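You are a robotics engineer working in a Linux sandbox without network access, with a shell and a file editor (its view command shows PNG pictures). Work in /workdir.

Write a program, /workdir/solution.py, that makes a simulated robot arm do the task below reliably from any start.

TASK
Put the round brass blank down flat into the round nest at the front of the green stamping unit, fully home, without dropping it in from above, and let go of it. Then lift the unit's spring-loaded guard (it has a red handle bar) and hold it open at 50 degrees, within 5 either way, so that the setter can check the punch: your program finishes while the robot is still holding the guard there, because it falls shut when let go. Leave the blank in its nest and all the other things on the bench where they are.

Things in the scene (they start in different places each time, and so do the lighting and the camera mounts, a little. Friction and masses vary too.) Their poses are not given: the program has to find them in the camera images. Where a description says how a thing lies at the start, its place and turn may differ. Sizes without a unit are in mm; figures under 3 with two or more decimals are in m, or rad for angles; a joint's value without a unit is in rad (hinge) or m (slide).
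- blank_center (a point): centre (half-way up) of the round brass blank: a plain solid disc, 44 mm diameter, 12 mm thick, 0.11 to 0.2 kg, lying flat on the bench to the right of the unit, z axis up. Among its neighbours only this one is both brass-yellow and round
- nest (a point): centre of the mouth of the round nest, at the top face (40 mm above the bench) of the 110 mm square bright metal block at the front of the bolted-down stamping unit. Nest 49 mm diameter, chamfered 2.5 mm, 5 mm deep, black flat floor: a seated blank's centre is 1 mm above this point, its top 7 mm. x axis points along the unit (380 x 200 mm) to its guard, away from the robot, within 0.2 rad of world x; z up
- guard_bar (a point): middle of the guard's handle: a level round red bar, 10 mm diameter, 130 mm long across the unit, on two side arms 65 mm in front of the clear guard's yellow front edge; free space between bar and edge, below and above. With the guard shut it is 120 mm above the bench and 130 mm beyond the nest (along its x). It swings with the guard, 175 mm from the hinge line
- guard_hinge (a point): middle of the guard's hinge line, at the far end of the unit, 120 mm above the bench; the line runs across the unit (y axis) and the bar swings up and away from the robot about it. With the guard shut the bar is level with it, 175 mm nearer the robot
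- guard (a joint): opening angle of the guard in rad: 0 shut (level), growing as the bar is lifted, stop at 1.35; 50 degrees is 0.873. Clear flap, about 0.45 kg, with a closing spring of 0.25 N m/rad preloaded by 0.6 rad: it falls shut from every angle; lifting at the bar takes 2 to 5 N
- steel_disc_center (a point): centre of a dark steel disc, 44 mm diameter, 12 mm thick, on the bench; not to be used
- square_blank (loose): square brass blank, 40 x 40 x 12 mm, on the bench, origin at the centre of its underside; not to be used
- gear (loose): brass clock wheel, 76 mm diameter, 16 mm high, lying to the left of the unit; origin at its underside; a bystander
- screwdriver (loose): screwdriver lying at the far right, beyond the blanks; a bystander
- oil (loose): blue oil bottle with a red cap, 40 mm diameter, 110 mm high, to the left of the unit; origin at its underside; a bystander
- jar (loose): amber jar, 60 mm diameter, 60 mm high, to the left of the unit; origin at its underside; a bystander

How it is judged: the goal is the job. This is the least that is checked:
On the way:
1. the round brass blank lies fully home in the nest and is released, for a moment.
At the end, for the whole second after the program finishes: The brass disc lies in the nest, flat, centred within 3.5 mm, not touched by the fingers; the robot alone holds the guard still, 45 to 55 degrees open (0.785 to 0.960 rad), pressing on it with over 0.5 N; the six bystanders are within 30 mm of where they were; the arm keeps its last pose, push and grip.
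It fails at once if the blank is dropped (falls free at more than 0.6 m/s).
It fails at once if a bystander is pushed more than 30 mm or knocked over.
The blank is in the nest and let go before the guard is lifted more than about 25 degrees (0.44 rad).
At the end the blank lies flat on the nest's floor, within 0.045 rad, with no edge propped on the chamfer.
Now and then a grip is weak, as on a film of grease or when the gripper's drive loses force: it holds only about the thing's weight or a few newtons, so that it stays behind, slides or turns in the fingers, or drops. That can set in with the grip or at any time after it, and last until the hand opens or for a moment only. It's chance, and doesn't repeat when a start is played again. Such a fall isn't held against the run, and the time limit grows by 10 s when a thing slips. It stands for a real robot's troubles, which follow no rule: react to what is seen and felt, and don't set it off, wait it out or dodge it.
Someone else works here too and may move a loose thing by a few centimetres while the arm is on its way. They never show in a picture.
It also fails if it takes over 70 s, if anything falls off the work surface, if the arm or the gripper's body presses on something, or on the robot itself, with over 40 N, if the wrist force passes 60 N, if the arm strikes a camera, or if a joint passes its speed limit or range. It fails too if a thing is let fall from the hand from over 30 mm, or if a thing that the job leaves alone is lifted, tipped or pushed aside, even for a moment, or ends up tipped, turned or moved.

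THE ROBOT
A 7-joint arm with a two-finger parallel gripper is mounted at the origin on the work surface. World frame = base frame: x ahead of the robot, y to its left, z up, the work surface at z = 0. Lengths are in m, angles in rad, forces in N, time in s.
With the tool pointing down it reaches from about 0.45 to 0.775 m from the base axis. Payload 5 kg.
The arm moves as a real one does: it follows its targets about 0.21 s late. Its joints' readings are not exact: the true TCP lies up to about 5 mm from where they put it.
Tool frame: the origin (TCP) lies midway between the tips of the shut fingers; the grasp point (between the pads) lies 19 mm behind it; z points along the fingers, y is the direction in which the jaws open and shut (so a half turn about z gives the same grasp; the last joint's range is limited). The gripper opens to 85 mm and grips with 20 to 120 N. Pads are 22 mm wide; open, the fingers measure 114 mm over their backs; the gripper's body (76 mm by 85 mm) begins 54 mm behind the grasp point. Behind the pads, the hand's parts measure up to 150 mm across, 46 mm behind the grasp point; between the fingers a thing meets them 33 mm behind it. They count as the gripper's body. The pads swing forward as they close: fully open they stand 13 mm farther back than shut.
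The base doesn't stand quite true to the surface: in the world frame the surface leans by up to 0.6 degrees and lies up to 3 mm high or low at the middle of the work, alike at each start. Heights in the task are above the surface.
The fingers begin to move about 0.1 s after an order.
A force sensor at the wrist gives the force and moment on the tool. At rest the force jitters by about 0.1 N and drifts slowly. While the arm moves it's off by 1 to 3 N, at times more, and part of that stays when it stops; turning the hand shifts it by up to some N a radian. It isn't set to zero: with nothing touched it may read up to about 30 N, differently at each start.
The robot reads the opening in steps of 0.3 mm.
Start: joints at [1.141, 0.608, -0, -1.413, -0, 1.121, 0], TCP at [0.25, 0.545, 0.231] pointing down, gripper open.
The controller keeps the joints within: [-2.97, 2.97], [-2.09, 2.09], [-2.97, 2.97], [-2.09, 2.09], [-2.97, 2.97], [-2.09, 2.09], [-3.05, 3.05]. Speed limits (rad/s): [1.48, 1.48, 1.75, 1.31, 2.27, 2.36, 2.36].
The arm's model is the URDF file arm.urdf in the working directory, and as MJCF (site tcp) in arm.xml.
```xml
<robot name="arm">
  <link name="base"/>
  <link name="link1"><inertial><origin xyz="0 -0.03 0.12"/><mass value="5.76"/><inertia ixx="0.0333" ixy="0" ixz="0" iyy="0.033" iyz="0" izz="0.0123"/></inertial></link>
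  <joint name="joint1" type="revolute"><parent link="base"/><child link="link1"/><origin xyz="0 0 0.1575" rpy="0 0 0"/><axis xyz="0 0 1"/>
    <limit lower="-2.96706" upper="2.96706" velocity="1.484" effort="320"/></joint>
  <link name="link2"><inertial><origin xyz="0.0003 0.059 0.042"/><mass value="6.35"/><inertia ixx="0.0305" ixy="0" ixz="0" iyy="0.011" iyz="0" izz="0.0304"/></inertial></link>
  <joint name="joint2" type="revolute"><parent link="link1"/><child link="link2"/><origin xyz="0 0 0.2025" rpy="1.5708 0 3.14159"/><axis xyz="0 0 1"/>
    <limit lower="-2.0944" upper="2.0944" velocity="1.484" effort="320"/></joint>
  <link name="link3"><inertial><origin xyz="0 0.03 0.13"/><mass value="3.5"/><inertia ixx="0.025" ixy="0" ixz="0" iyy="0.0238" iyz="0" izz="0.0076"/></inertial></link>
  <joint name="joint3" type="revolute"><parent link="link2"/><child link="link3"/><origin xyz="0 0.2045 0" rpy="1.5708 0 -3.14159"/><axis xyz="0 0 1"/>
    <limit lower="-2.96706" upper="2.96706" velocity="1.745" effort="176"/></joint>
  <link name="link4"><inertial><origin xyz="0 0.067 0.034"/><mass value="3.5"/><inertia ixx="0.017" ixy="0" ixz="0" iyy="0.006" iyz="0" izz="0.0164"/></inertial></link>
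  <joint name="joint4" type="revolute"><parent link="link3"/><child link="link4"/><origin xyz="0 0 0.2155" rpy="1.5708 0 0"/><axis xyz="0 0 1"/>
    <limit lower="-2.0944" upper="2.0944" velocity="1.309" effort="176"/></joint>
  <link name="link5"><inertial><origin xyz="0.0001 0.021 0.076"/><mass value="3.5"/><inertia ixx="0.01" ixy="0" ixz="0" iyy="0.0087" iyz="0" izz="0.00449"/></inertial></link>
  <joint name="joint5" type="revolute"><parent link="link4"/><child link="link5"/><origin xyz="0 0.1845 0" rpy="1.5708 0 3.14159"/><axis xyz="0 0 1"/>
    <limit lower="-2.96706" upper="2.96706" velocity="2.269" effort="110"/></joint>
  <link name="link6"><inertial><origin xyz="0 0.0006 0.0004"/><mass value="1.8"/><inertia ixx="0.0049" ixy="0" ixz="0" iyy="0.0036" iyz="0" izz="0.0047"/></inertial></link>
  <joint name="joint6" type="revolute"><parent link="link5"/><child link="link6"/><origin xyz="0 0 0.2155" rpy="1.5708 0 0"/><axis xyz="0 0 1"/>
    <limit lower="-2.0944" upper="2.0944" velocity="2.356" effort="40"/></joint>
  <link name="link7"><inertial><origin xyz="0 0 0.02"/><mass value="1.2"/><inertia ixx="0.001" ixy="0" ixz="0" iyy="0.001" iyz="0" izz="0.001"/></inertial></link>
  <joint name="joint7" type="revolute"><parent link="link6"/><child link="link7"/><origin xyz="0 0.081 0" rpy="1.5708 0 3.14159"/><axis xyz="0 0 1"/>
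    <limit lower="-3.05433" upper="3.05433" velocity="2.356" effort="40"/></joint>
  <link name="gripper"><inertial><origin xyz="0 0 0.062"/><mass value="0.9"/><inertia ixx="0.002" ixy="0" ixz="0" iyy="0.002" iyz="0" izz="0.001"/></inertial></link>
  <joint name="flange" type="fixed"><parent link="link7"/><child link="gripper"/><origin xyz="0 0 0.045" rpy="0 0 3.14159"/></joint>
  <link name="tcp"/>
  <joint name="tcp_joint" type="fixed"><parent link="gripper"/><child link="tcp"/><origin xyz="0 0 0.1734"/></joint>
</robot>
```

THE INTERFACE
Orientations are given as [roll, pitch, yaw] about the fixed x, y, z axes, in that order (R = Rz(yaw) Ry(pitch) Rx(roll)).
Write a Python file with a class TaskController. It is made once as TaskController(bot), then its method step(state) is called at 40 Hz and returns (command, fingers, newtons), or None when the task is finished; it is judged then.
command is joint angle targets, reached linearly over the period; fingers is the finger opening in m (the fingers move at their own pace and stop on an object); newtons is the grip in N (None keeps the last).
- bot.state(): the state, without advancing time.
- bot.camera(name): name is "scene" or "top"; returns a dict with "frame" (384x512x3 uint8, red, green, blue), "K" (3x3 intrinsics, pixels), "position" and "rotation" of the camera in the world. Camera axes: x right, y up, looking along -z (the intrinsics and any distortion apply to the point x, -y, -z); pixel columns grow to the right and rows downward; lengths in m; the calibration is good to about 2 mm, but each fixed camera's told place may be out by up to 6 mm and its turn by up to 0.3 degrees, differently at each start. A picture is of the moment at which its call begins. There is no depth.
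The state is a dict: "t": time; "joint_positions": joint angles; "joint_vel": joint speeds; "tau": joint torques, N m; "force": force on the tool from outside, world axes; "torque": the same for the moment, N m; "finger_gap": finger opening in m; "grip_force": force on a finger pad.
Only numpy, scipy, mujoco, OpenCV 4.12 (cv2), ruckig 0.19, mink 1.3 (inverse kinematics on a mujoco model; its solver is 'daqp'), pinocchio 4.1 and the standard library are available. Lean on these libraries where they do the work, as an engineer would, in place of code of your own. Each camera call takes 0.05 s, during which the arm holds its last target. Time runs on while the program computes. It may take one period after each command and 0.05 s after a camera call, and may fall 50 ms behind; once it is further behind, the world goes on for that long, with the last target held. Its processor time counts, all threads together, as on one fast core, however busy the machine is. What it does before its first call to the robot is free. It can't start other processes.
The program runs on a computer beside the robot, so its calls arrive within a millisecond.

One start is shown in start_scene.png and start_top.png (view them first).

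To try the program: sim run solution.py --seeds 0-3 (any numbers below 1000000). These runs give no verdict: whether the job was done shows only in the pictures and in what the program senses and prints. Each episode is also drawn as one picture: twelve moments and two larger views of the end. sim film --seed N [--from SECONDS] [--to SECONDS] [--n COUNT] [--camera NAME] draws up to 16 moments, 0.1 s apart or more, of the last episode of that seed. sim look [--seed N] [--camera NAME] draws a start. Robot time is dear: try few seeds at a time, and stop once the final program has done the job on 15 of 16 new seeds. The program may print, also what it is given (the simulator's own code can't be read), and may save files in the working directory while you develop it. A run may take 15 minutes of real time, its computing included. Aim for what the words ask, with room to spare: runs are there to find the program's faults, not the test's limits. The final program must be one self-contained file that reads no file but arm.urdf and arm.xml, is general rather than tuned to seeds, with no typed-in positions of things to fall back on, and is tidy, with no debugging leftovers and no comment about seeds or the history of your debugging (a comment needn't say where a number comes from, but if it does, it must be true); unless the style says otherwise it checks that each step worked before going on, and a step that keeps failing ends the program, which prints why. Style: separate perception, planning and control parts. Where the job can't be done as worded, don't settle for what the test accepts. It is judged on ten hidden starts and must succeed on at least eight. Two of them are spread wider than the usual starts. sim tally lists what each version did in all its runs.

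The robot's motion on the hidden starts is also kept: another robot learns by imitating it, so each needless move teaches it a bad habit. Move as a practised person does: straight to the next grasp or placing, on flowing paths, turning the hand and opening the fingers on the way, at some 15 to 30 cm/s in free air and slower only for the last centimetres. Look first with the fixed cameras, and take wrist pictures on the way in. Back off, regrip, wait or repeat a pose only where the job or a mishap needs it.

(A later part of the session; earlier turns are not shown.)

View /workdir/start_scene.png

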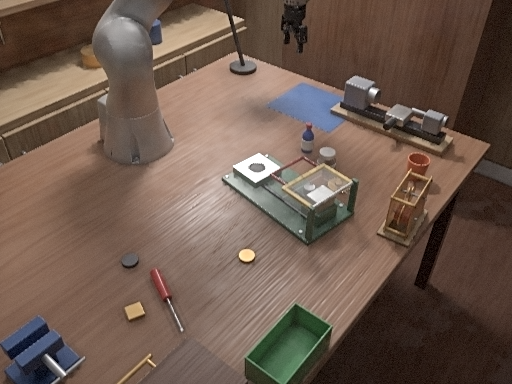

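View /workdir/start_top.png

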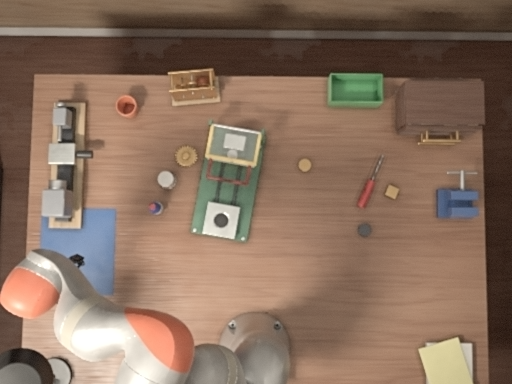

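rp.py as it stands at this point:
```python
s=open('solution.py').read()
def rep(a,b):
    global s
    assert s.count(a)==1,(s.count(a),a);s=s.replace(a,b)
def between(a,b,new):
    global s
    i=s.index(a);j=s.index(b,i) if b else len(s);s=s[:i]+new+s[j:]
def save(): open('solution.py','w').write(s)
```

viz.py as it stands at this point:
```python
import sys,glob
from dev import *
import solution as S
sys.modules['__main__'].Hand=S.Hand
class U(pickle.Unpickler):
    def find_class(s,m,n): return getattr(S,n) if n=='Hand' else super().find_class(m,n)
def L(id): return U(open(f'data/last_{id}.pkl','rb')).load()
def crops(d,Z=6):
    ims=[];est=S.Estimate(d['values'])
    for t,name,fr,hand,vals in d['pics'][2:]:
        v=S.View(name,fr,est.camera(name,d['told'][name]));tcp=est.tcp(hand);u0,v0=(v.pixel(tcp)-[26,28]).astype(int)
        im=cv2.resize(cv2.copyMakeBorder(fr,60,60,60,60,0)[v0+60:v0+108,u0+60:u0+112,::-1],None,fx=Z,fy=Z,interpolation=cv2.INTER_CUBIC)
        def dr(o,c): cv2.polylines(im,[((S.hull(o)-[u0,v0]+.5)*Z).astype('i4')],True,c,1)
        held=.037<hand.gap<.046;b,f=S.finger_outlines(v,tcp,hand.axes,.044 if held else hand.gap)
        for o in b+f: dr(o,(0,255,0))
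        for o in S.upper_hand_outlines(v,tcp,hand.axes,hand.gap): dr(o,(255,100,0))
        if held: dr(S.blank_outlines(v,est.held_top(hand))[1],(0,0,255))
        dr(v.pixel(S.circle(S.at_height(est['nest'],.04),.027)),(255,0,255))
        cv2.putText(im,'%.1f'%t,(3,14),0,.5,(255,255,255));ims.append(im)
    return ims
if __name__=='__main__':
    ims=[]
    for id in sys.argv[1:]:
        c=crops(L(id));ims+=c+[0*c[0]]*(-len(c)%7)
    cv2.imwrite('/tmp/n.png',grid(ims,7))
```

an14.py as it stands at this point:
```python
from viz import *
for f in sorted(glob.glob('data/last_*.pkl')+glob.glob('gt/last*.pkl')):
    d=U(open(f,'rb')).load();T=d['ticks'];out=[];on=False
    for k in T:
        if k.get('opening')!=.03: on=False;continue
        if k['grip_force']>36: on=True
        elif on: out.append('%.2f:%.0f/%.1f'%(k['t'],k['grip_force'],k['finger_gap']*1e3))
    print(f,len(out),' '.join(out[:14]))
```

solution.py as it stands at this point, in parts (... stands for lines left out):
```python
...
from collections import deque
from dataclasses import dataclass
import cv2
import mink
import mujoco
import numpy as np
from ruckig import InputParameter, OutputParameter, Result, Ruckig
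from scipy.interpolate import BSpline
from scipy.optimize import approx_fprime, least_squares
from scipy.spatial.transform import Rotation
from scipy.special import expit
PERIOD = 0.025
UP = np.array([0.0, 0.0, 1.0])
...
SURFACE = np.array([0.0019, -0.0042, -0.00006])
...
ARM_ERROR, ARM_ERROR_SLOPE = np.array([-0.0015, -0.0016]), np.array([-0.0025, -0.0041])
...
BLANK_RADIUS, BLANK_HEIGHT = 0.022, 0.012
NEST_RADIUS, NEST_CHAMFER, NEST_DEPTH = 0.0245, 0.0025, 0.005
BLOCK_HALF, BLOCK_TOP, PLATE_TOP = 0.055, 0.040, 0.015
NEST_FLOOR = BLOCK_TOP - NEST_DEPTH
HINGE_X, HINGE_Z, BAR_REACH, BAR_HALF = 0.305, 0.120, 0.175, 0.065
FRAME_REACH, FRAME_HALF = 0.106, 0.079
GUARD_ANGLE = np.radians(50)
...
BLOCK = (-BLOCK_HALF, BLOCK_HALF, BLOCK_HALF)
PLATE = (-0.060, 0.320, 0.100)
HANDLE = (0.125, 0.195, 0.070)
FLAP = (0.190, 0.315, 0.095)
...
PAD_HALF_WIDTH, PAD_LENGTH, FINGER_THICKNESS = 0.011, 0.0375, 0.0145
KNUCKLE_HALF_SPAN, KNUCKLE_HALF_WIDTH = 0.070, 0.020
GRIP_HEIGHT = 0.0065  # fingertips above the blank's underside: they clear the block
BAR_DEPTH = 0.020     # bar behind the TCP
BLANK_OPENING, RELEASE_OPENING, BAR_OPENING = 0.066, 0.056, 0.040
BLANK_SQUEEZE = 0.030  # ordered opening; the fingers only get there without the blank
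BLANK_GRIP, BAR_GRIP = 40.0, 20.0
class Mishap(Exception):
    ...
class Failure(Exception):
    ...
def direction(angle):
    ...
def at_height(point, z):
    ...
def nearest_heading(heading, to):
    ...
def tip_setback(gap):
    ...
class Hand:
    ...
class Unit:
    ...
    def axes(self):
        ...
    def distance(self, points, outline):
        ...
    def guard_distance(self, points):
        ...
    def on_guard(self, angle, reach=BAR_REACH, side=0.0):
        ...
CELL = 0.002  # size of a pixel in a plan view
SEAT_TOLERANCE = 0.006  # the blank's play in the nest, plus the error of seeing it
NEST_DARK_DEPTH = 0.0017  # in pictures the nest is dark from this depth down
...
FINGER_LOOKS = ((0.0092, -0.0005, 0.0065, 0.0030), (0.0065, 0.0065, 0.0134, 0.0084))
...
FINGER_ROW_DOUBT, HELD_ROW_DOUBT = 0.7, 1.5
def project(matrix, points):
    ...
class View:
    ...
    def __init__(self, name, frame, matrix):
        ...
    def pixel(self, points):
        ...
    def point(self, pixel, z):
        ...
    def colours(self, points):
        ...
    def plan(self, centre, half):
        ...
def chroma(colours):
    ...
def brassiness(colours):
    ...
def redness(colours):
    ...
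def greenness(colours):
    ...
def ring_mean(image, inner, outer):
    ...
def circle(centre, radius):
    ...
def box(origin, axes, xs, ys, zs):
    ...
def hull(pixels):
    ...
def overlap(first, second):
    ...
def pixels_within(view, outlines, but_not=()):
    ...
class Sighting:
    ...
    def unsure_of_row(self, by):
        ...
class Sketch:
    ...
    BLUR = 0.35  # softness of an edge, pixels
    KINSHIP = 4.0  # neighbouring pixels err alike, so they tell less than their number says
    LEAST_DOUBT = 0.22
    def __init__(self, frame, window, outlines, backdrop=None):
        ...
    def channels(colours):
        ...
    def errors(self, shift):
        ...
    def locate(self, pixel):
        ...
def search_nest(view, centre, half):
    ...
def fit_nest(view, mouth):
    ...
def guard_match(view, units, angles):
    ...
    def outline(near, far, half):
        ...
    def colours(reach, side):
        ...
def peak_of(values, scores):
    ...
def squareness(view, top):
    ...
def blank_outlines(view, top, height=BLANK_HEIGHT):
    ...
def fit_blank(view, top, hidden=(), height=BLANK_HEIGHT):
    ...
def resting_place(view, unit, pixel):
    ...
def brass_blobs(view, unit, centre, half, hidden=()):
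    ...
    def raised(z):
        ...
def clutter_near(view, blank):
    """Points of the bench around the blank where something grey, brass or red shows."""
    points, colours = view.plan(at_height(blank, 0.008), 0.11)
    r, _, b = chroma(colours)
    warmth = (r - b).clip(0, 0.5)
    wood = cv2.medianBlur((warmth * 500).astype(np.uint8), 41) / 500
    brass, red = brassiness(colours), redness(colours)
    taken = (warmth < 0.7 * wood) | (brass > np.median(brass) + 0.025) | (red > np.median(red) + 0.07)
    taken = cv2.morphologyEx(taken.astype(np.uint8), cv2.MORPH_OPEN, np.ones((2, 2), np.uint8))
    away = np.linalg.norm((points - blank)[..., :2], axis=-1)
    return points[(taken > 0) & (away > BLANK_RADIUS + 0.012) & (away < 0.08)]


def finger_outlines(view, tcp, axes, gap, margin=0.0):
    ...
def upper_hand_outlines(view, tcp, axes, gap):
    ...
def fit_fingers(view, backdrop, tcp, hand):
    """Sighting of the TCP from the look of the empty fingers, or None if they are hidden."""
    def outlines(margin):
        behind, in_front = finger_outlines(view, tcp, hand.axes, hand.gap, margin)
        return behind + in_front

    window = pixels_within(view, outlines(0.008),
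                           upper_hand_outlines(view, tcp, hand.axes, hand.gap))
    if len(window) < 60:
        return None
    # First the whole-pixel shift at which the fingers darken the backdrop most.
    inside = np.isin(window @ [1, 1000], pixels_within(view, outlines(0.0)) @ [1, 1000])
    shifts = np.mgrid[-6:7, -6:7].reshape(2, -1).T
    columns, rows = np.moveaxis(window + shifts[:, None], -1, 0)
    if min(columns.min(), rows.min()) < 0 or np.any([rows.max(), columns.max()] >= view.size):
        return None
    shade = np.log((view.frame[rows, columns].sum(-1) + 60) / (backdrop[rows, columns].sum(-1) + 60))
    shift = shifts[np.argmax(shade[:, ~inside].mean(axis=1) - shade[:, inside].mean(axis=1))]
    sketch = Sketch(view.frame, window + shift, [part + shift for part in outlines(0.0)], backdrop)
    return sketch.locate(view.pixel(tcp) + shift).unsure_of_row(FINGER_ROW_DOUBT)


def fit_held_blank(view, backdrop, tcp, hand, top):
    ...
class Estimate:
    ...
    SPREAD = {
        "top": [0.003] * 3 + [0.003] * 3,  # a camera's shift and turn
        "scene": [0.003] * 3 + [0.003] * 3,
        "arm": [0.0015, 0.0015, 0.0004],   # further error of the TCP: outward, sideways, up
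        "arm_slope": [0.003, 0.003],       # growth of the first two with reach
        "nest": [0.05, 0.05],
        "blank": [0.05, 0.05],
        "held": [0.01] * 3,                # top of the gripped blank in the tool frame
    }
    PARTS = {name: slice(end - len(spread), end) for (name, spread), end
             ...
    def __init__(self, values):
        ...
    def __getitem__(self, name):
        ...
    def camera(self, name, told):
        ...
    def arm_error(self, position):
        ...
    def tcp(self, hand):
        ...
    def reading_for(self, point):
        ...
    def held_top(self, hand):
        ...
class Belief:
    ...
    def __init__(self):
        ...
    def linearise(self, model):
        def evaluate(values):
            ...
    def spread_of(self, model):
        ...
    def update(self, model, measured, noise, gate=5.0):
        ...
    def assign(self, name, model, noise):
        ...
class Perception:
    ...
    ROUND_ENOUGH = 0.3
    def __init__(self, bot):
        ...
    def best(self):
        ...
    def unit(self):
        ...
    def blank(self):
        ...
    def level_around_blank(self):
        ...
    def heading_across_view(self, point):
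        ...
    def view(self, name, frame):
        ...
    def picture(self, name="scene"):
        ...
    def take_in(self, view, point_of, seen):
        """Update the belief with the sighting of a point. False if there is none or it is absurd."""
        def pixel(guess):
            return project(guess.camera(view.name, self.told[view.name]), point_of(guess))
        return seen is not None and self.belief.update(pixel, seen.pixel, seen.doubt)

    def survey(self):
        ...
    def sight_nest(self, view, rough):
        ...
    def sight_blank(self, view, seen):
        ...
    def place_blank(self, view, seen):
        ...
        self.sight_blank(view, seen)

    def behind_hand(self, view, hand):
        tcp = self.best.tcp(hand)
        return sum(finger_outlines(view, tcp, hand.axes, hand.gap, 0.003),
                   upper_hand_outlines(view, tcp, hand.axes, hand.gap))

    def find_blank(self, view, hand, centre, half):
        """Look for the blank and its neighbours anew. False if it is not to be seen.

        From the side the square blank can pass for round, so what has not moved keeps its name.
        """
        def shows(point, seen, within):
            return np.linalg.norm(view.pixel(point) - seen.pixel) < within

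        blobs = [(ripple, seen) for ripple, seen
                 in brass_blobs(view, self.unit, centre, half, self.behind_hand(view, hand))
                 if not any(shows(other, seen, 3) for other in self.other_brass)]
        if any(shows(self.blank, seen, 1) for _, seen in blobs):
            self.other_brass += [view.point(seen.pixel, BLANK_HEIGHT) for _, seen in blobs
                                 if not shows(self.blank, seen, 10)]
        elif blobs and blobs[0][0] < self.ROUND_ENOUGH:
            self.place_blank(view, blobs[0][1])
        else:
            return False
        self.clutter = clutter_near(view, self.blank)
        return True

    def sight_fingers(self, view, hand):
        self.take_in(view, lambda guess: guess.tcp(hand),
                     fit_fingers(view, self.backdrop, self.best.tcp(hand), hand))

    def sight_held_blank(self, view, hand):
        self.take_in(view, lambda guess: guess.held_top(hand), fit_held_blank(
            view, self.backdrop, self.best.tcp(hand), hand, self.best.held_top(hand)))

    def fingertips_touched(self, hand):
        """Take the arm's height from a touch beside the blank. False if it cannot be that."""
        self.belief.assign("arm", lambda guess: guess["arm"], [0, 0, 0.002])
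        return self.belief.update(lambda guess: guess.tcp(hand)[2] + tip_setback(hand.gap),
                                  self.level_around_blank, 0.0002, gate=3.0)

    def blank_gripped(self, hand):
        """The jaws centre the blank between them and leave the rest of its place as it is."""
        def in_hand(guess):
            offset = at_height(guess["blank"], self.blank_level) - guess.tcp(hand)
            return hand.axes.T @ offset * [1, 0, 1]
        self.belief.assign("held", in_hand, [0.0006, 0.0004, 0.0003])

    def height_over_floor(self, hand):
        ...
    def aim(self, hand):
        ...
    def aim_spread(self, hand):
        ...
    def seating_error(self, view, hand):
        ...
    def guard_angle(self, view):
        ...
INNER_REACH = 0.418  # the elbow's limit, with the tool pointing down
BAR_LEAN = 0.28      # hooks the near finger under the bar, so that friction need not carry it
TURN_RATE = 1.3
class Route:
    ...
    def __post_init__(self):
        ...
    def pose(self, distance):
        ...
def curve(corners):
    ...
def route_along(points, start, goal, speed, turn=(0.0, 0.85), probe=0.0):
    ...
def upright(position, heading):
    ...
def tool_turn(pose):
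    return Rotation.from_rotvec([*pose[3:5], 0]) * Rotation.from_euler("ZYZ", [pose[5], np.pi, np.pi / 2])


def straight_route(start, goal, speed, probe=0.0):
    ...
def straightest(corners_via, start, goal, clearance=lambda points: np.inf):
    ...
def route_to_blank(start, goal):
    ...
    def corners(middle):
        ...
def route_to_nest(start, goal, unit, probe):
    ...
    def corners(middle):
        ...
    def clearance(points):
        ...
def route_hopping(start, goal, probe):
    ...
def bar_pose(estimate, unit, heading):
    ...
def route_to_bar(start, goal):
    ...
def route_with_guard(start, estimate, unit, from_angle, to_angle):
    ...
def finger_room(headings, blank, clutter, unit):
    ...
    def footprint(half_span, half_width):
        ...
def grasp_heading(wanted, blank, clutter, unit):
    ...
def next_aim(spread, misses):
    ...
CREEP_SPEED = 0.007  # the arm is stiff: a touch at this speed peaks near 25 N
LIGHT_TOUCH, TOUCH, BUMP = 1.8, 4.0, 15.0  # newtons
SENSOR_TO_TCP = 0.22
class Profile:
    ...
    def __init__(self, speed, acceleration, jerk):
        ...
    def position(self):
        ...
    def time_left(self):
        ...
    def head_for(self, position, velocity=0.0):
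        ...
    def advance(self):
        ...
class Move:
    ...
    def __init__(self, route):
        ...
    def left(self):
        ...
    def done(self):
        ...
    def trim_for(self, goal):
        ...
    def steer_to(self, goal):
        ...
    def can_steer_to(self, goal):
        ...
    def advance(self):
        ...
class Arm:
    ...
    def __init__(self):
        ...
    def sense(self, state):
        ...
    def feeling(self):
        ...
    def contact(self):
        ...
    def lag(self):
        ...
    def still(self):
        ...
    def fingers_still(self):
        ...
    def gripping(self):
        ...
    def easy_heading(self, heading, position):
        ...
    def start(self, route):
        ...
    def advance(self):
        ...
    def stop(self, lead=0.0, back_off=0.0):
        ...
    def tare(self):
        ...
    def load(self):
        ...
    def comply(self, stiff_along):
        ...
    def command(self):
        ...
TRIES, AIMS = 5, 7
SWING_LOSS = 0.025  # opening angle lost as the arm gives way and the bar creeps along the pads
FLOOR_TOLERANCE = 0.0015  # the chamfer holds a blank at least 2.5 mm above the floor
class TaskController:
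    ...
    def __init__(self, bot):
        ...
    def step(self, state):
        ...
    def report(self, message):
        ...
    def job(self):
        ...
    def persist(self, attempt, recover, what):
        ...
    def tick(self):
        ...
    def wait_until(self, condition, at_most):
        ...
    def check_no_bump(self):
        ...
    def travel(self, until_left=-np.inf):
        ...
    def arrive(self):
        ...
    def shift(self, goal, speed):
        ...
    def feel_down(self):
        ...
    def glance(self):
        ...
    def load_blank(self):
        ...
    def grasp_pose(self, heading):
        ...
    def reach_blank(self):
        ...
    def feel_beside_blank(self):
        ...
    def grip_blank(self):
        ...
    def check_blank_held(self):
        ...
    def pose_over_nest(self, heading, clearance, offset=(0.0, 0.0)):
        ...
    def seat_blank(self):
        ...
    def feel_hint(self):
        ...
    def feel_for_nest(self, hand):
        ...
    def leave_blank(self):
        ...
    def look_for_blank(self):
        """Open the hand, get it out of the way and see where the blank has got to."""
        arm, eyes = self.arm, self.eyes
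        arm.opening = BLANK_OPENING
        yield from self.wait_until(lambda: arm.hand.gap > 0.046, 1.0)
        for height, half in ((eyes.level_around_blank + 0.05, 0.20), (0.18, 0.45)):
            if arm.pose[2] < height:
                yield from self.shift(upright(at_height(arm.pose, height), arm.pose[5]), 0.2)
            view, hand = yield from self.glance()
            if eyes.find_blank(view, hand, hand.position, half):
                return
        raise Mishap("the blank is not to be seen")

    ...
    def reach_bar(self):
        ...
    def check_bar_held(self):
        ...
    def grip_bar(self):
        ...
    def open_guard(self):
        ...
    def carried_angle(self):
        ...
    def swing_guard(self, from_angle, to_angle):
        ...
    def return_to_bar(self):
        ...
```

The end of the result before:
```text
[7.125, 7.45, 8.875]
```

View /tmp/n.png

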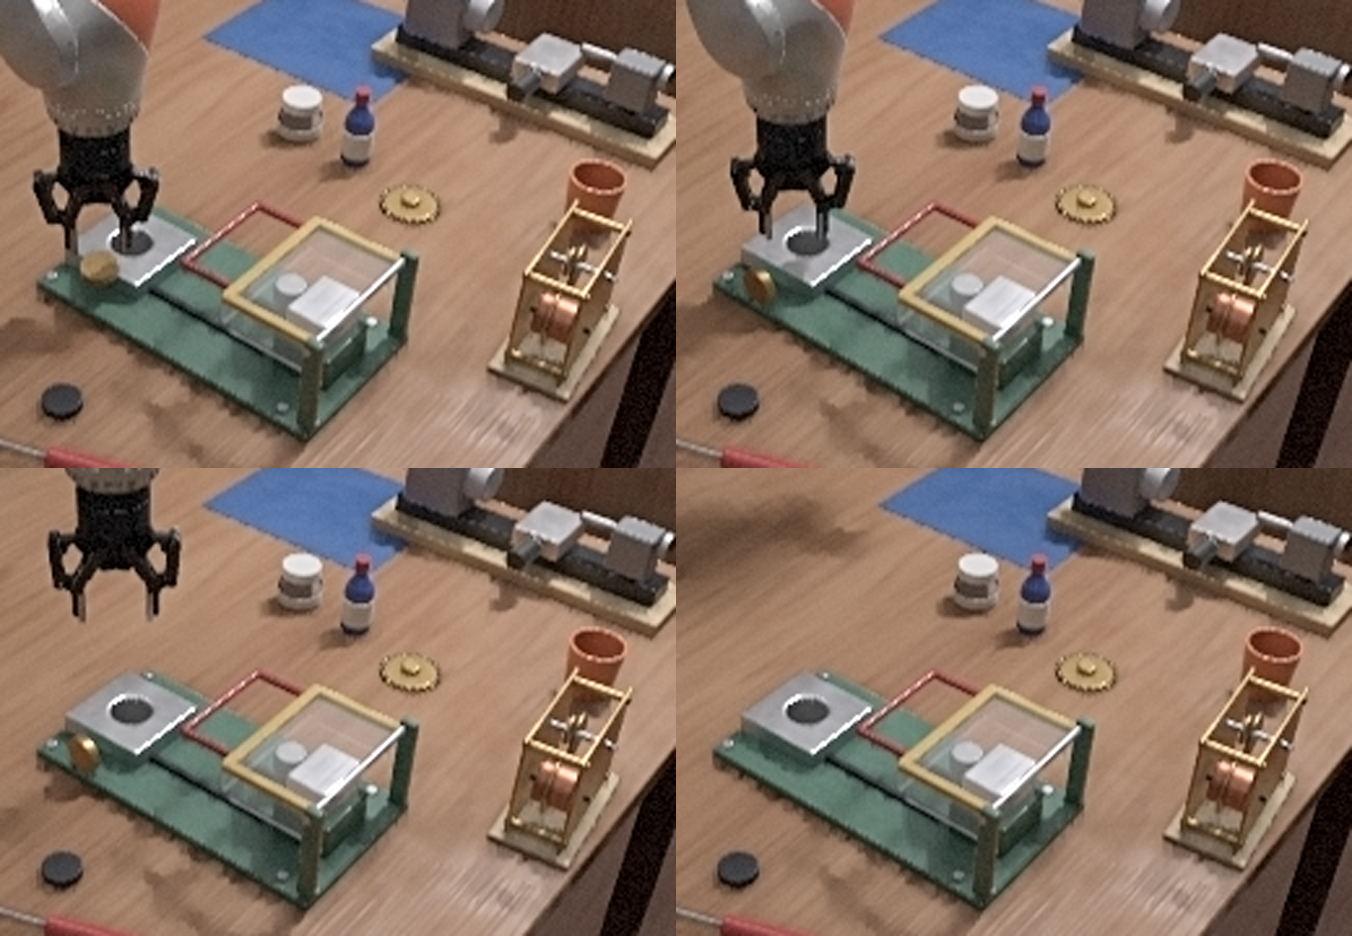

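```bash
cd /workdir && cat > p25.py <<'E'
from rp import *
between('''    def find_blank(self''','''        if any(shows(self.blank''','''    def was_there_before(self, view, pixel):
        """Whether other brass than the blank is known to show at a pixel of the scene camera."""
        if any(np.linalg.norm(view.pixel(other) - pixel) < 3 for other in self.other_brass):
            return True
        patch = cv2.getRectSubPix(self.backdrop, (7, 5), tuple(pixel))
        return np.median(brassiness(patch)) > 0.045 or patch[..., :2].mean() > 240

    def find_blank(self, view, hand, centre, half):
        """Look for the blank and its neighbours anew. False if it is not to be seen.

        From the side the square blank can pass for round, so what has not moved keeps its name.
        """
        def shows(point, seen, within):
            return np.linalg.norm(view.pixel(point) - seen.pixel) < within

        blobs = [(ripple, seen) for ripple, seen
                 in brass_blobs(view, self.unit, centre, half, self.behind_hand(view, hand))
                 if not self.was_there_before(view, seen.pixel)]
''')
between('''    def fingertips_touched''','''    def blank_gripped''','''    def fingertips_touched(self, hand):
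        """Take the arm's height from a touch beside the blank. False if it cannot be that."""
        error = self.best.tcp(hand)[2] + tip_setback(hand.gap) - self.level_around_blank
        if abs(error) > 0.006:
            return False
        self.belief.assign("arm", lambda guess: guess["arm"] - error * UP, 0.0)
        return True

''')
rep('''raise Mishap("the blank is not to be seen")''','''raise Mishap("the blank is not to be seen lying flat")''')
save()
E
python p25.py; cat > an18.py <<'E'
from viz import *
np.set_printoptions(precision=1,suppress=True,linewidth=220)
# for every recorded run: what the wide search offers in its last picture, and the margins of the backdrop test
for f in sorted(glob.glob('data/last_*.pkl')):
    d=L(f[10:-4])
    class Bot:
        def camera(s,n): K,p,R=d['told'][n];return dict(frame=d['pics'][n=='scene'][2],K=K,position=p,rotation=Rot.from_matrix(R).as_euler('xyz'))
    P=S.Perception(Bot());P.survey();t,n,fr,h,_=d['pics'][-1];v=P.view(n,fr);out=[]
    def m(px): pa=cv2.getRectSubPix(P.backdrop,(7,5),tuple(px));return '%.3f/%.0f'%(np.median(S.brassiness(pa)),pa[...,:2].mean())
    for r,s in S.brass_blobs(v,P.unit,P.unit.origin,.45,P.behind_hand(v,h)):
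        out.append('%s r%.2f %s %s'%(np.round(v.point(s.pixel,.012)[:2]*1e3),r,m(s.pixel),'old' if P.was_there_before(v,s.pixel) else 'NEW'))
    print(f[10:-4],'nest',np.round(P.unit.origin[:2]*1e3),'at blank',m(v.pixel(P.blank)),'block',m(v.pixel(P.unit.origin+[.0,-.04,.04])),'|',' ; '.join(out))
E
python an18.py
```

```text
359705 nest [457.  74.] at blank 0.007/129 block -0.017/151 | [428. 112.] r0.06 -0.012/79 NEW ; [ 380. -196.] r0.50 0.078/160 old
369733 nest [444.  19.] at blank 0.009/127 block -0.026/171 | [ 461. -420.] r0.74 0.073/150 old
369901 nest [451.  88.] at blank 0.000/135 block -0.014/137 | [423. 124.] r0.02 -0.004/73 NEW
370478 nest [419.  72.] at blank 0.022/149 block -0.012/134 | [387. 107.] r0.19 -0.000/69 NEW
370494 nest [428.   7.] at blank 0.012/139 block -0.014/115 | [399.  38.] r0.01 -0.015/58 NEW ; [572. 393.] r0.03 0.071/120 old ; [ 376. -223.] r0.28 0.080/141 old
371207 nest [481.  99.] at blank 0.016/128 block -0.020/250 | [621. 407.] r0.04 0.053/115 old ; [451. 138.] r0.04 -0.014/126 NEW ; [ 392. -329.] r0.44 0.077/211 old
374831 nest [422.  42.] at blank 0.014/129 block -0.020/255 | [392.  77.] r0.03 -0.017/136 NEW ; [ 664. -204.] r0.41 0.066/213 old
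374848 nest [441. 115.] at blank 0.005/133 block -0.011/134 | [413. 154.] r0.06 -0.010/81 NEW ; [ 383. -246.] r0.19 0.073/135 old
381736 nest [450.  32.] at blank 0.012/133 block -0.016/142 | [420.  69.] r0.11 -0.007/73 NEW ; [ 568. -234.] r0.28 0.069/122 old
383151 nest [380. 216.] at blank 0.007/144 block -0.008/126 | [343. 260.] r0.02 -0.006/110 NEW ; [833. 297.] r0.31 0.045/170 old
386228 nest [399. 128.] at blank 0.023/164 block -0.012/131 | [368. 165.] r0.05 -0.014/71 NEW ; [ 463. -293.] r0.51 0.082/167 old
391552 nest [455. 105.] at blank 0.010/146 block -0.015/133 | [424. 142.] r0.10 -0.006/74 NEW ; [ 492. -279.] r0.49 0.077/192 old
396501 nest [467.  53.] at blank 0.012/149 block -0.023/159 | [439.  88.] r0.01 -0.024/70 NEW ; [ 555. -243.] r0.03 0.073/142 old ; [595. 321.] r0.31 0.013/137 NEW
401166 nest [466. 125.] at blank 0.000/124 block -0.015/111 | [439. 160.] r0.04 -0.016/62 NEW ; [ 460. -305.] r0.43 0.070/147 old
401600 nest [421.  23.] at blank 0.014/133 block -0.016/135 | [390.  56.] r0.03 -0.018/65 NEW ; [ 429. -225.] r0.15 0.072/137 old
404063 nest [423. 116.] at blank 0.009/139 block -0.011/99 | [395. 153.] r0.04 -0.008/73 NEW
404554 nest [446. 216.] at blank 0.005/137 block -0.013/95 | [417. 258.] r0.03 -0.020/67 NEW ; [566. 524.] r0.12 0.004/123 NEW
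```

```bash
cd /workdir && cat > p26.py <<'E'
from rp import *
rep('''        return np.median(brassiness(patch)) > 0.045 or patch[..., :2].mean() > 240
''','''        return np.median(brassiness(patch)) > 0.04
''')
rep('''                 if not self.was_there_before(view, seen.pixel)]''','''                 if shows(self.blank, seen, 3) or not self.was_there_before(view, seen.pixel)]''')
rep('''    taken = (warmth < 0.7 * wood) | (brass > np.median(brass) + 0.025) | (red > np.median(red) + 0.07)
''','''    taken = ((warmth < 0.7 * wood) | (brass > np.median(brass) + 0.025)
             | (red > np.median(red) + 0.07))
''')
rep('''    shade = np.log((view.frame[rows, columns].sum(-1) + 60) / (backdrop[rows, columns].sum(-1) + 60))
''','''    now, before = (image[rows, columns].sum(axis=-1) + 60 for image in (view.frame, backdrop))
    shade = np.log(now / before)
''')
rep('''        """Update the belief with the sighting of a point. False if there is none or it is absurd."""''','''        """Update the belief with a sighting of a point. False if it is missing or absurd."""''')
rep('''    return Rotation.from_rotvec([*pose[3:5], 0]) * Rotation.from_euler("ZYZ", [pose[5], np.pi, np.pi / 2])
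''','''    pointing_down = Rotation.from_euler("ZYZ", [pose[5], np.pi, np.pi / 2])
    return Rotation.from_rotvec([*pose[3:5], 0]) * pointing_down
''')
save()
E
python p26.py; awk 'length>100{print FILENAME": "FNR": "$0}' solution.py; python - <<'E'
import re,ast
s=open('/workdir/solution.py').read()
names=set(re.findall(r'\b[A-Z][A-Z_]{2,}\b',s))|{n.name for n in ast.walk(ast.parse(s)) if isinstance(n,(ast.FunctionDef,ast.ClassDef))}
print([n for n in names if len(re.findall(r'\b'+n+r'\b',s))<2])
E
sed -n '/^# Control/,$p' solution.py
```

```text
['TaskController', 'ZYZ', '__getitem__', 'INTER_LINEAR', 'INPAINT_TELEA', 'BORDER_REPLICATE', 'BORDER_CONSTANT', 'MORPH_OPEN', '__post_init__']
# Control
# ----------------------------------------------------------------------------------------

CREEP_SPEED = 0.007  # the arm is stiff: a touch at this speed peaks near 25 N
LIGHT_TOUCH, TOUCH, BUMP = 1.8, 4.0, 15.0  # newtons
SENSOR_TO_TCP = 0.22


class Profile:
    """Jerk-limited motion of a few coordinates, starting at rest at zero."""

    def __init__(self, speed, acceleration, jerk):
        count = len(speed)
        self.ruckig = Ruckig(count, PERIOD)
        self.order, self.result = InputParameter(count), OutputParameter(count)
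        self.order.current_position = self.order.target_position = [0.0] * count
        self.order.max_velocity = speed
        self.order.max_acceleration = acceleration
        self.order.max_jerk = jerk
        self.arrived = True

    @property
    def position(self):
        return np.array(self.order.current_position)

    @property
    def time_left(self):
        return self.result.trajectory.duration - self.result.time

    def head_for(self, position, velocity=0.0):
        self.order.target_position = list(position)
        self.order.target_velocity = [velocity] * len(position)
        self.arrived = False

    def advance(self):
        if not self.arrived:
            self.arrived = self.ruckig.update(self.order, self.result) != Result.Working
            self.result.pass_to_input(self.order)


class Move:
    """Progress along a route, whose end can be trimmed while under way."""

    def __init__(self, route):
        self.route, self.creeping = route, False
        self.progress = Profile([route.speed], [0.45], [4.0])
        self.progress.head_for([route.length - route.creep], CREEP_SPEED if route.creep else 0.0)
        self.trim = Profile([0.2] * 3 + [1.0] * 3, [1.0] * 3 + [5.0] * 3, [12.0] * 3 + [50.0] * 3)

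    @property
    def left(self):
        """Way left to the goal, where any creeping begins."""
        return self.route.length - self.route.creep - self.progress.position[0]

    @property
    def done(self):
        return self.progress.arrived and self.trim.arrived

    def trim_for(self, goal):
        return goal - self.route.pose(self.route.length - self.route.creep)

    def steer_to(self, goal):
        self.trim.head_for(self.trim_for(goal))

    def can_steer_to(self, goal):
        """Whether all but a harmless rest of the change would be made before the end."""
        change = np.abs(self.trim_for(goal) - self.trim.position) - ([0.008] * 3 + [0.1] * 3)
        needed = np.max(change / self.trim.order.max_velocity)
        return needed < 0 or needed + 0.3 < self.progress.time_left

    def advance(self):
        self.progress.advance()
        self.trim.advance()
        if self.progress.arrived and self.route.creep and not self.creeping:
            self.creeping = True
            self.progress.order.max_velocity = [CREEP_SPEED]
            self.progress.head_for([self.route.length])
        return self.route.pose(self.progress.position[0]) + self.trim.position


class Arm:
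    """Turns poses into joint targets, and readings into what the hand feels."""

    def __init__(self):
        model = mujoco.MjModel.from_xml_path("arm.xml")
        self.ordered, self.measured = mink.Configuration(model), mink.Configuration(model)
        self.reach = mink.FrameTask("tcp", "site", position_cost=50.0, orientation_cost=1.0)
        self.elbow_up = mink.PostureTask(model, cost=[0, 0, 1, 0, 0, 0, 0])
        self.elbow_up.set_target(np.zeros(model.nq))
        self.limits = [mink.ConfigurationLimit(model, min_distance_from_limits=0.008)]
        self.state = self.hand = self.pose = self.move = self.wrench = self.free_wrench = None
        self.opening, self.grip = 0.085, BLANK_GRIP
        self.unloaded, self.drift, self.give = None, np.zeros(3), np.zeros(3)
        self.gaps = deque(maxlen=4)

    def sense(self, state):
        self.state, self.wrench = state, np.concatenate([state["force"], state["torque"]])
        self.measured.update(state["joint_positions"])
        tcp = self.measured.get_transform_frame_to_world("tcp", "site")
        self.hand = Hand(tcp.translation().copy(), tcp.rotation().as_matrix(), state["finger_gap"])
        self.gaps.append(self.hand.gap)
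        if self.pose is None:
            self.ordered.update(state["joint_positions"])
            jaws = self.hand.axes[:, 1]
            self.pose = upright(self.hand.position, np.arctan2(jaws[1], jaws[0]))
            self.free_wrench = self.wrench.copy()
        # Follows the sensor's offset and drift, but is too slow to follow a contact.
        pace = np.repeat([1.0, SENSOR_TO_TCP], 3) * (0.02 if self.feeling else 0.2)
        self.free_wrench += np.clip(0.3 * (self.wrench - self.free_wrench), -pace, pace)

    @property
    def feeling(self):
        """Whether the hand moves so little that the force reading is steady."""
        return (self.move is None or self.move.creeping) and self.lag < 0.004

    @property
    def contact(self):
        """Force of a contact that has just begun."""
        return (self.wrench - self.free_wrench)[:3]

    @property
    def lag(self):
        return np.linalg.norm(self.pose[:3] + self.give - self.hand.position)

    @property
    def still(self):
        return np.abs(self.state["joint_vel"]).max() < 0.015

    @property
    def fingers_still(self):
        return np.ptp(self.gaps) < 0.0004

    @property
    def gripping(self):
        return self.state["grip_force"] > self.grip / 2

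    def easy_heading(self, heading, position):
        """Of the equivalent headings, the one that keeps the last joint nearest its middle."""
        return nearest_heading(heading, np.arctan2(position[1], position[0]) - 0.65 * np.pi)

    def start(self, route):
        self.move = Move(route)

    def advance(self):
        if self.move:
            self.pose = self.move.advance()

    def stop(self, lead=0.0, back_off=0.0):
        """Drop the move, keeping only a share of the lead that the target has over the hand."""
        self.move = None
        self.pose[:3] += (1 - lead) * (self.hand.position - self.give - self.pose[:3]) + back_off

    def tare(self):
        """Take the hand to be free, and its pose to be where it has given way to."""
        self.unloaded = self.free_wrench[:3].copy()
        self.move, self.pose[:3] = None, self.pose[:3] + self.give
        self.drift, self.give = np.zeros(3), np.zeros(3)

    @property
    def load(self):
        """Force on the hand since it was tared."""
        return self.wrench[:3] - self.unloaded

    def comply(self, stiff_along):
        """Give way to a load beyond the sensor's wander, except along one direction."""
        load = self.load - stiff_along * (self.load @ stiff_along)
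        size = np.linalg.norm(load) + 1e-9
        excess = load / size * np.clip(size - 3.0, 0, 25)
        self.drift += 0.0005 * excess * PERIOD
        self.give = self.drift + 0.00007 * excess

    def command(self):
        self.reach.set_target(mink.SE3.from_rotation_and_translation(
            mink.SO3.from_matrix(tool_turn(self.pose).as_matrix()), self.pose[:3] + self.give))
        for _ in range(3):
            rates = mink.solve_ik(self.ordered, [self.reach, self.elbow_up], PERIOD, "daqp",
                                  damping=1e-4, limits=self.limits)
            self.ordered.integrate_inplace(rates, PERIOD)
        return self.ordered.q.copy(), self.opening, self.grip


# ----------------------------------------------------------------------------------------
# The task
# ----------------------------------------------------------------------------------------

TRIES, AIMS = 5, 7
SWING_LOSS = 0.025  # opening angle lost as the arm gives way and the bar creeps along the pads
FLOOR_TOLERANCE = 0.0015  # the chamfer holds a blank at least 2.5 mm above the floor


class TaskController:
    """The steps are generators: each `yield` lets one control period pass."""

    def __init__(self, bot):
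        self.arm, self.eyes = Arm(), Perception(bot)
        self.watch = None  # check that runs every period and raises a Mishap
        self.picks = 0
        self.steps = self.job()

    def step(self, state):
        self.arm.sense(state)
        try:
            next(self.steps)
        except StopIteration:
            return None
        except (Failure, Mishap) as reason:
            self.report(f"giving up: {reason}")
            return None
        return self.arm.command()

    def report(self, message):
        print(f"{self.arm.state['t']:.1f} s: {message}")

    def job(self):
        self.eyes.survey()
        yield from self.persist(self.load_blank, self.look_for_blank, "loading the blank")
        yield from self.reach_bar()
        yield from self.persist(self.open_guard, self.return_to_bar, "opening the guard")

    def persist(self, attempt, recover, what):
        for tried in range(TRIES):
            try:
                if tried:
                    yield from recover()
                yield from attempt()
                return
            except Mishap as mishap:
                self.report(mishap)
                self.watch = None
                if self.arm.move:
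                    self.arm.stop(lead=0.6)
        raise Failure(f"{what} failed {TRIES} times")

    # Moving and looking

    def tick(self):
        self.arm.advance()
        yield
        if self.watch:
            self.watch()

    def wait_until(self, condition, at_most):
        for _ in range(round(at_most / PERIOD)):
            if condition():
                break
            yield from self.tick()

    def check_no_bump(self):
        arm = self.arm
        force = np.linalg.norm(arm.contact)
        if force > BUMP:
            arm.stop(back_off=0.003 * arm.contact / force)
            raise Mishap("the hand bumped into something")

    def travel(self, until_left=-np.inf):
        """Go on with the move, through what should be free air."""
        while not self.arm.move.done and self.arm.move.left > until_left:
            yield from self.tick()
            self.check_no_bump()

    def arrive(self):
        """Finish the move and let the hand all but catch up."""
        yield from self.travel()
        while self.arm.lag > 0.002 and not self.arm.still:
            yield from self.tick()
            self.check_no_bump()

    def shift(self, goal, speed):
        """A short straight move that may start in contact; ends as the hand nears the goal."""
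        arm = self.arm
        arm.start(straight_route(arm.pose, goal, speed))
        yield from self.wait_until(lambda: arm.move.done and arm.lag < 0.002, 3.0)

    def feel_down(self):
        """Finish the move and creep on to a touch. Returns the hand as it was then."""
        arm = self.arm
        while not arm.move.done:
            yield from self.tick()
            if arm.contact[2] > (LIGHT_TOUCH if arm.feeling else TOUCH):
                arm.stop(back_off=0.0004 * UP)
                return arm.hand
        raise Mishap("nothing was felt where there should be a surface")

    def glance(self):
        """Take a picture. It holds the target for two periods; one is made up on each side."""
        self.arm.advance()
        yield from self.tick()
        hand, view = self.arm.hand, self.eyes.picture()
        self.arm.advance()
        yield from self.tick()
        return view, hand

    # The blank

    def load_blank(self):
        yield from self.reach_blank()
        self.picks += 1
        if self.picks > 2:
            yield from self.feel_beside_blank()
        yield from self.grip_blank()
        yield from self.seat_blank()
        yield from self.leave_blank()

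    def grasp_pose(self, heading):
        """Pose at which the fingers, once closed, grip the upper half of the blank."""
        blank = self.eyes.blank
        tcp = blank + (GRIP_HEIGHT - BLANK_HEIGHT - tip_setback(2 * BLANK_RADIUS)) * UP
        return upright(self.eyes.best.reading_for(tcp), heading)

    def reach_blank(self):
        """Go to the blank, keeping an eye on it, its neighbours and the fingers on the way."""
        arm, eyes = self.arm, self.eyes
        wanted = arm.easy_heading(eyes.heading_across_view(eyes.blank), eyes.blank)
        heading = grasp_heading(wanted, eyes.blank, eyes.clutter, eyes.unit)
        arm.opening = BLANK_OPENING
        arm.start(route_to_blank(arm.pose, self.grasp_pose(heading)))
        stay_above, in_sight = np.zeros(6), True
        for way_left in (0.30, 0.20, 0.14, 0.08, 0.025):
            if arm.move.left < way_left - 0.015:
                continue
            yield from self.travel(way_left)
            view, hand = yield from self.glance()
            in_sight = eyes.find_blank(view, hand, eyes.blank, 0.08)
            if finger_room([heading], eyes.blank, eyes.clutter, eyes.unit)[0] < 0.003:
                heading = grasp_heading(heading, eyes.blank, eyes.clutter, eyes.unit)
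            if way_left < 0.15:
                eyes.sight_fingers(view, hand)
            if not arm.move.can_steer_to(self.grasp_pose(heading) + stay_above):
                stay_above[2] = 0.02
            arm.move.steer_to(self.grasp_pose(heading) + stay_above)
        if not in_sight:
            raise Mishap("the blank is no longer where it was")
        if stay_above.any():
            yield from self.travel()
            arm.start(straight_route(arm.pose, self.grasp_pose(heading), 0.1))
        yield from self.arrive()

    def feel_beside_blank(self):
        """Touch down with the open fingers, in case the height is not what it should be."""
        arm = self.arm
        arm.start(straight_route(arm.pose, arm.pose - [0, 0, 0.001, 0, 0, 0], 0.02, probe=0.016))
        hand = yield from self.feel_down()
        if not self.eyes.fingertips_touched(hand):
            raise Mishap("the fingers came down on something")
        yield from self.shift(self.grasp_pose(arm.pose[5]), 0.08)

    def grip_blank(self):
        arm, eyes = self.arm, self.eyes
        arm.opening, arm.grip = BLANK_SQUEEZE, BLANK_GRIP
        yield from self.wait_until(lambda: arm.hand.gap < 0.050, 0.8)
        yield from self.wait_until(lambda: arm.fingers_still, 0.8)
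        if not 0.039 < arm.hand.gap < 0.048:
            raise Mishap(f"the fingers closed to {1000 * arm.hand.gap:.0f} mm, not on the blank")
        if not arm.gripping:
            raise Mishap("the grip on the blank is weak")
        eyes.blank_gripped(arm.hand)

    def check_blank_held(self):
        if self.arm.hand.gap < 0.038:
            raise Mishap("the blank slipped out of the fingers")

    def pose_over_nest(self, heading, clearance, offset=(0.0, 0.0)):
        """Pose with the held blank's underside `clearance` above the block."""
        best = self.eyes.best
        top = at_height(best["nest"] + offset, BLOCK_TOP + BLANK_HEIGHT + clearance)
        held = tool_turn(upright(top, heading)).apply(best["held"])
        return upright(best.reading_for(top - held), heading)

    def seat_blank(self):
        """Carry the blank to the nest and lower it until it stands on the floor."""
        arm, eyes = self.arm, self.eyes
        hover, unit = 0.003, eyes.unit
        heading = arm.easy_heading(eyes.heading_across_view(unit.origin), unit.origin)
        self.watch = self.check_blank_held
        arm.start(route_to_nest(arm.pose, self.pose_over_nest(heading, hover), unit,
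                                probe=hover + NEST_DEPTH + 0.007))
        lift_off = arm.hand.position[2] + 0.001  # until then the blank presses on the bench
        yield from self.wait_until(lambda: arm.hand.position[2] > lift_off, 0.5)
        for way_left in (0.20, 0.13, 0.035):
            if arm.move.left > way_left:
                yield from self.travel(way_left)
                eyes.sight_held_blank(*(yield from self.glance()))
                arm.move.steer_to(self.pose_over_nest(heading, hover))
        hand = yield from self.feel_down()
        if eyes.height_over_floor(hand) > FLOOR_TOLERANCE:
            self.report("the blank stopped short of the nest's floor")
            yield from self.feel_for_nest(hand)
        self.watch = None

    def feel_hint(self):
        """Which way the hole feels to be after a touch on the rim; of length 1 if clearly so.

        Along the jaws, it is away from the point of touch. Across them the blank tips
        instead, and pushes the hand towards the hole.
        """
        arm, wrench = self.arm, np.zeros(6)
        for _ in range(3):
            yield from self.tick()
            wrench += (arm.wrench - arm.free_wrench) / 3
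        force, torque = wrench.reshape(2, 3) / max(wrench[2], LIGHT_TOUCH)
        tipping, jaws, fingers = arm.hand.axes.T
        touch = np.cross(UP, torque - np.cross(SENSOR_TO_TCP * fingers, force))
        hint = 5 * (force @ tipping) * tipping - (touch @ jaws) / BLANK_RADIUS * jaws
        return hint[:2]

    def feel_for_nest(self, hand):
        """Try the likeliest other aims until the blank sinks to the floor.

        It may have slid in the fingers, so sinking deeper than on the rim counts as well.
        """
        arm, eyes = self.arm, self.eyes
        misses, heights = [], []
        for _ in range(AIMS):
            misses.append((eyes.aim(hand), (yield from self.feel_hint())))
            heights.append(eyes.height_over_floor(hand))
            rim = max(heights)
            if min(heights) < rim - NEST_DEPTH + FLOOR_TOLERANCE:
                aim = misses[np.argmin(heights)][0]
            else:
                aim = next_aim(eyes.aim_spread(hand), misses)
            goal = self.pose_over_nest(arm.pose[5], max(rim - NEST_DEPTH, 0) + 0.002, aim)
            arm.start(route_hopping(arm.pose, goal, probe=rim + 0.010))
            yield from self.wait_until(lambda: arm.move.creeping, 2.0)
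            hand = yield from self.feel_down()
            if eyes.height_over_floor(hand) < max(rim - NEST_DEPTH, 0) + FLOOR_TOLERANCE:
                return
        raise Mishap("the blank does not go into the nest")

    def leave_blank(self):
        """Let go and set off for the guard's bar, checking the seat on the way up."""
        arm, eyes = self.arm, self.eyes
        arm.opening = RELEASE_OPENING
        yield from self.wait_until(lambda: arm.hand.gap > 0.046, 1.0)
        arm.start(route_to_bar(arm.pose, bar_pose(eyes.best, eyes.unit, arm.pose[5])))
        yield from self.travel(arm.move.left - 0.085)
        if eyes.seating_error(*(yield from self.glance())) > SEAT_TOLERANCE:
            raise Mishap("the blank is not lying in its seat")

    def look_for_blank(self):
        """Open the hand, get it out of the way and see where the blank has got to."""
        arm, eyes = self.arm, self.eyes
        arm.opening = BLANK_OPENING
        yield from self.wait_until(lambda: arm.hand.gap > 0.046, 1.0)
        for height, half in ((eyes.level_around_blank + 0.05, 0.20), (0.18, 0.45)):
            if arm.pose[2] < height:
                yield from self.shift(upright(at_height(arm.pose, height), arm.pose[5]), 0.2)
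            view, hand = yield from self.glance()
            if eyes.find_blank(view, hand, hand.position, half):
                return
        raise Mishap("the blank is not to be seen lying flat")

    # The guard

    def reach_bar(self):
        self.arm.opening = BAR_OPENING
        yield from self.arrive()

    def check_bar_held(self):
        if not 0.004 < self.arm.hand.gap < 0.016:
            raise Mishap("the bar is not held between the pads")

    def grip_bar(self):
        """Close slowly at the last, so that the arm can give way when one pad touches first."""
        arm = self.arm
        arm.opening, arm.grip = 0.018, BAR_GRIP
        for _ in range(round(3.0 / PERIOD)):
            yield from self.tick()
            arm.comply(arm.hand.axes[:, 2])
            if arm.opening == 0 and (arm.gripping or arm.fingers_still):
                break
            if np.linalg.norm(arm.load) < 8.0 and arm.hand.gap < 0.030:
                arm.opening = arm.opening - 0.02 * PERIOD if arm.opening > 0.010 else 0.0
        self.check_bar_held()

    def open_guard(self):
        arm, eyes = self.arm, self.eyes
        arm.tare()
        yield from self.grip_bar()
        self.watch = self.check_bar_held
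        swing = (0.0, GUARD_ANGLE + SWING_LOSS)
        for _ in range(3):
            yield from self.swing_guard(*swing)
            view, _ = yield from self.glance()
            angle = eyes.guard_angle(view)
            if not np.radians(2.5) < abs(angle - GUARD_ANGLE) < np.radians(10):
                break
            swing = (angle, GUARD_ANGLE)
        if abs(angle - GUARD_ANGLE) > np.radians(2.5):
            raise Mishap(f"the guard stands at {np.degrees(angle):.0f} degrees")
        yield from self.wait_until(lambda: arm.still, 1.0)
        if not arm.gripping:
            raise Mishap("the grip on the bar is weak")
        self.report(f"blank seated, guard held at {np.degrees(angle):.1f} degrees")

    def carried_angle(self):
        """The guard's angle if its bar were in the middle of the pads."""
        hand, unit = self.arm.hand, self.eyes.unit
        bar = self.eyes.best.tcp(hand) - BAR_DEPTH * hand.axes[:, 2]
        x, _, z = (bar - unit.on_guard(0.0, reach=0.0)) @ unit.axes
        return np.arctan2(z, -x)

    def swing_guard(self, from_angle, to_angle):
        """Follow the bar's arc, giving way to any force that is not along it."""
        arm, unit = self.arm, self.eyes.unit
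        arm.start(route_with_guard(arm.pose, self.eyes.best, unit, from_angle, to_angle))
        while not (arm.move.done and (arm.lag < 0.003 or arm.still)):
            yield from self.tick()
            if np.linalg.norm(arm.load) > 45:
                arm.stop()
                raise Mishap("the guard does not swing freely")
            angle = self.carried_angle()
            arm.comply(unit.axes @ [np.sin(angle), 0, np.cos(angle)])

    def return_to_bar(self):
        """Lower the guard if it still rests on a finger, and open the hand around its bar."""
        arm, eyes = self.arm, self.eyes
        arm.opening = BAR_OPENING if arm.hand.gap < 0.004 else 0.014
        for _ in range(round(0.4 / PERIOD)):  # come to rest, without squeezing or pushing
            arm.opening = max(arm.opening, arm.hand.gap)
            arm.comply(np.zeros(3))
            yield from self.tick()
        yield from self.swing_guard(self.carried_angle(), 0.0)
        arm.opening = BAR_OPENING
        yield from self.wait_until(lambda: arm.hand.gap > BAR_OPENING - 0.003, 1.0)
        arm.tare()
        yield from self.shift(bar_pose(eyes.best, eyes.unit, arm.pose[5]), 0.1)
```

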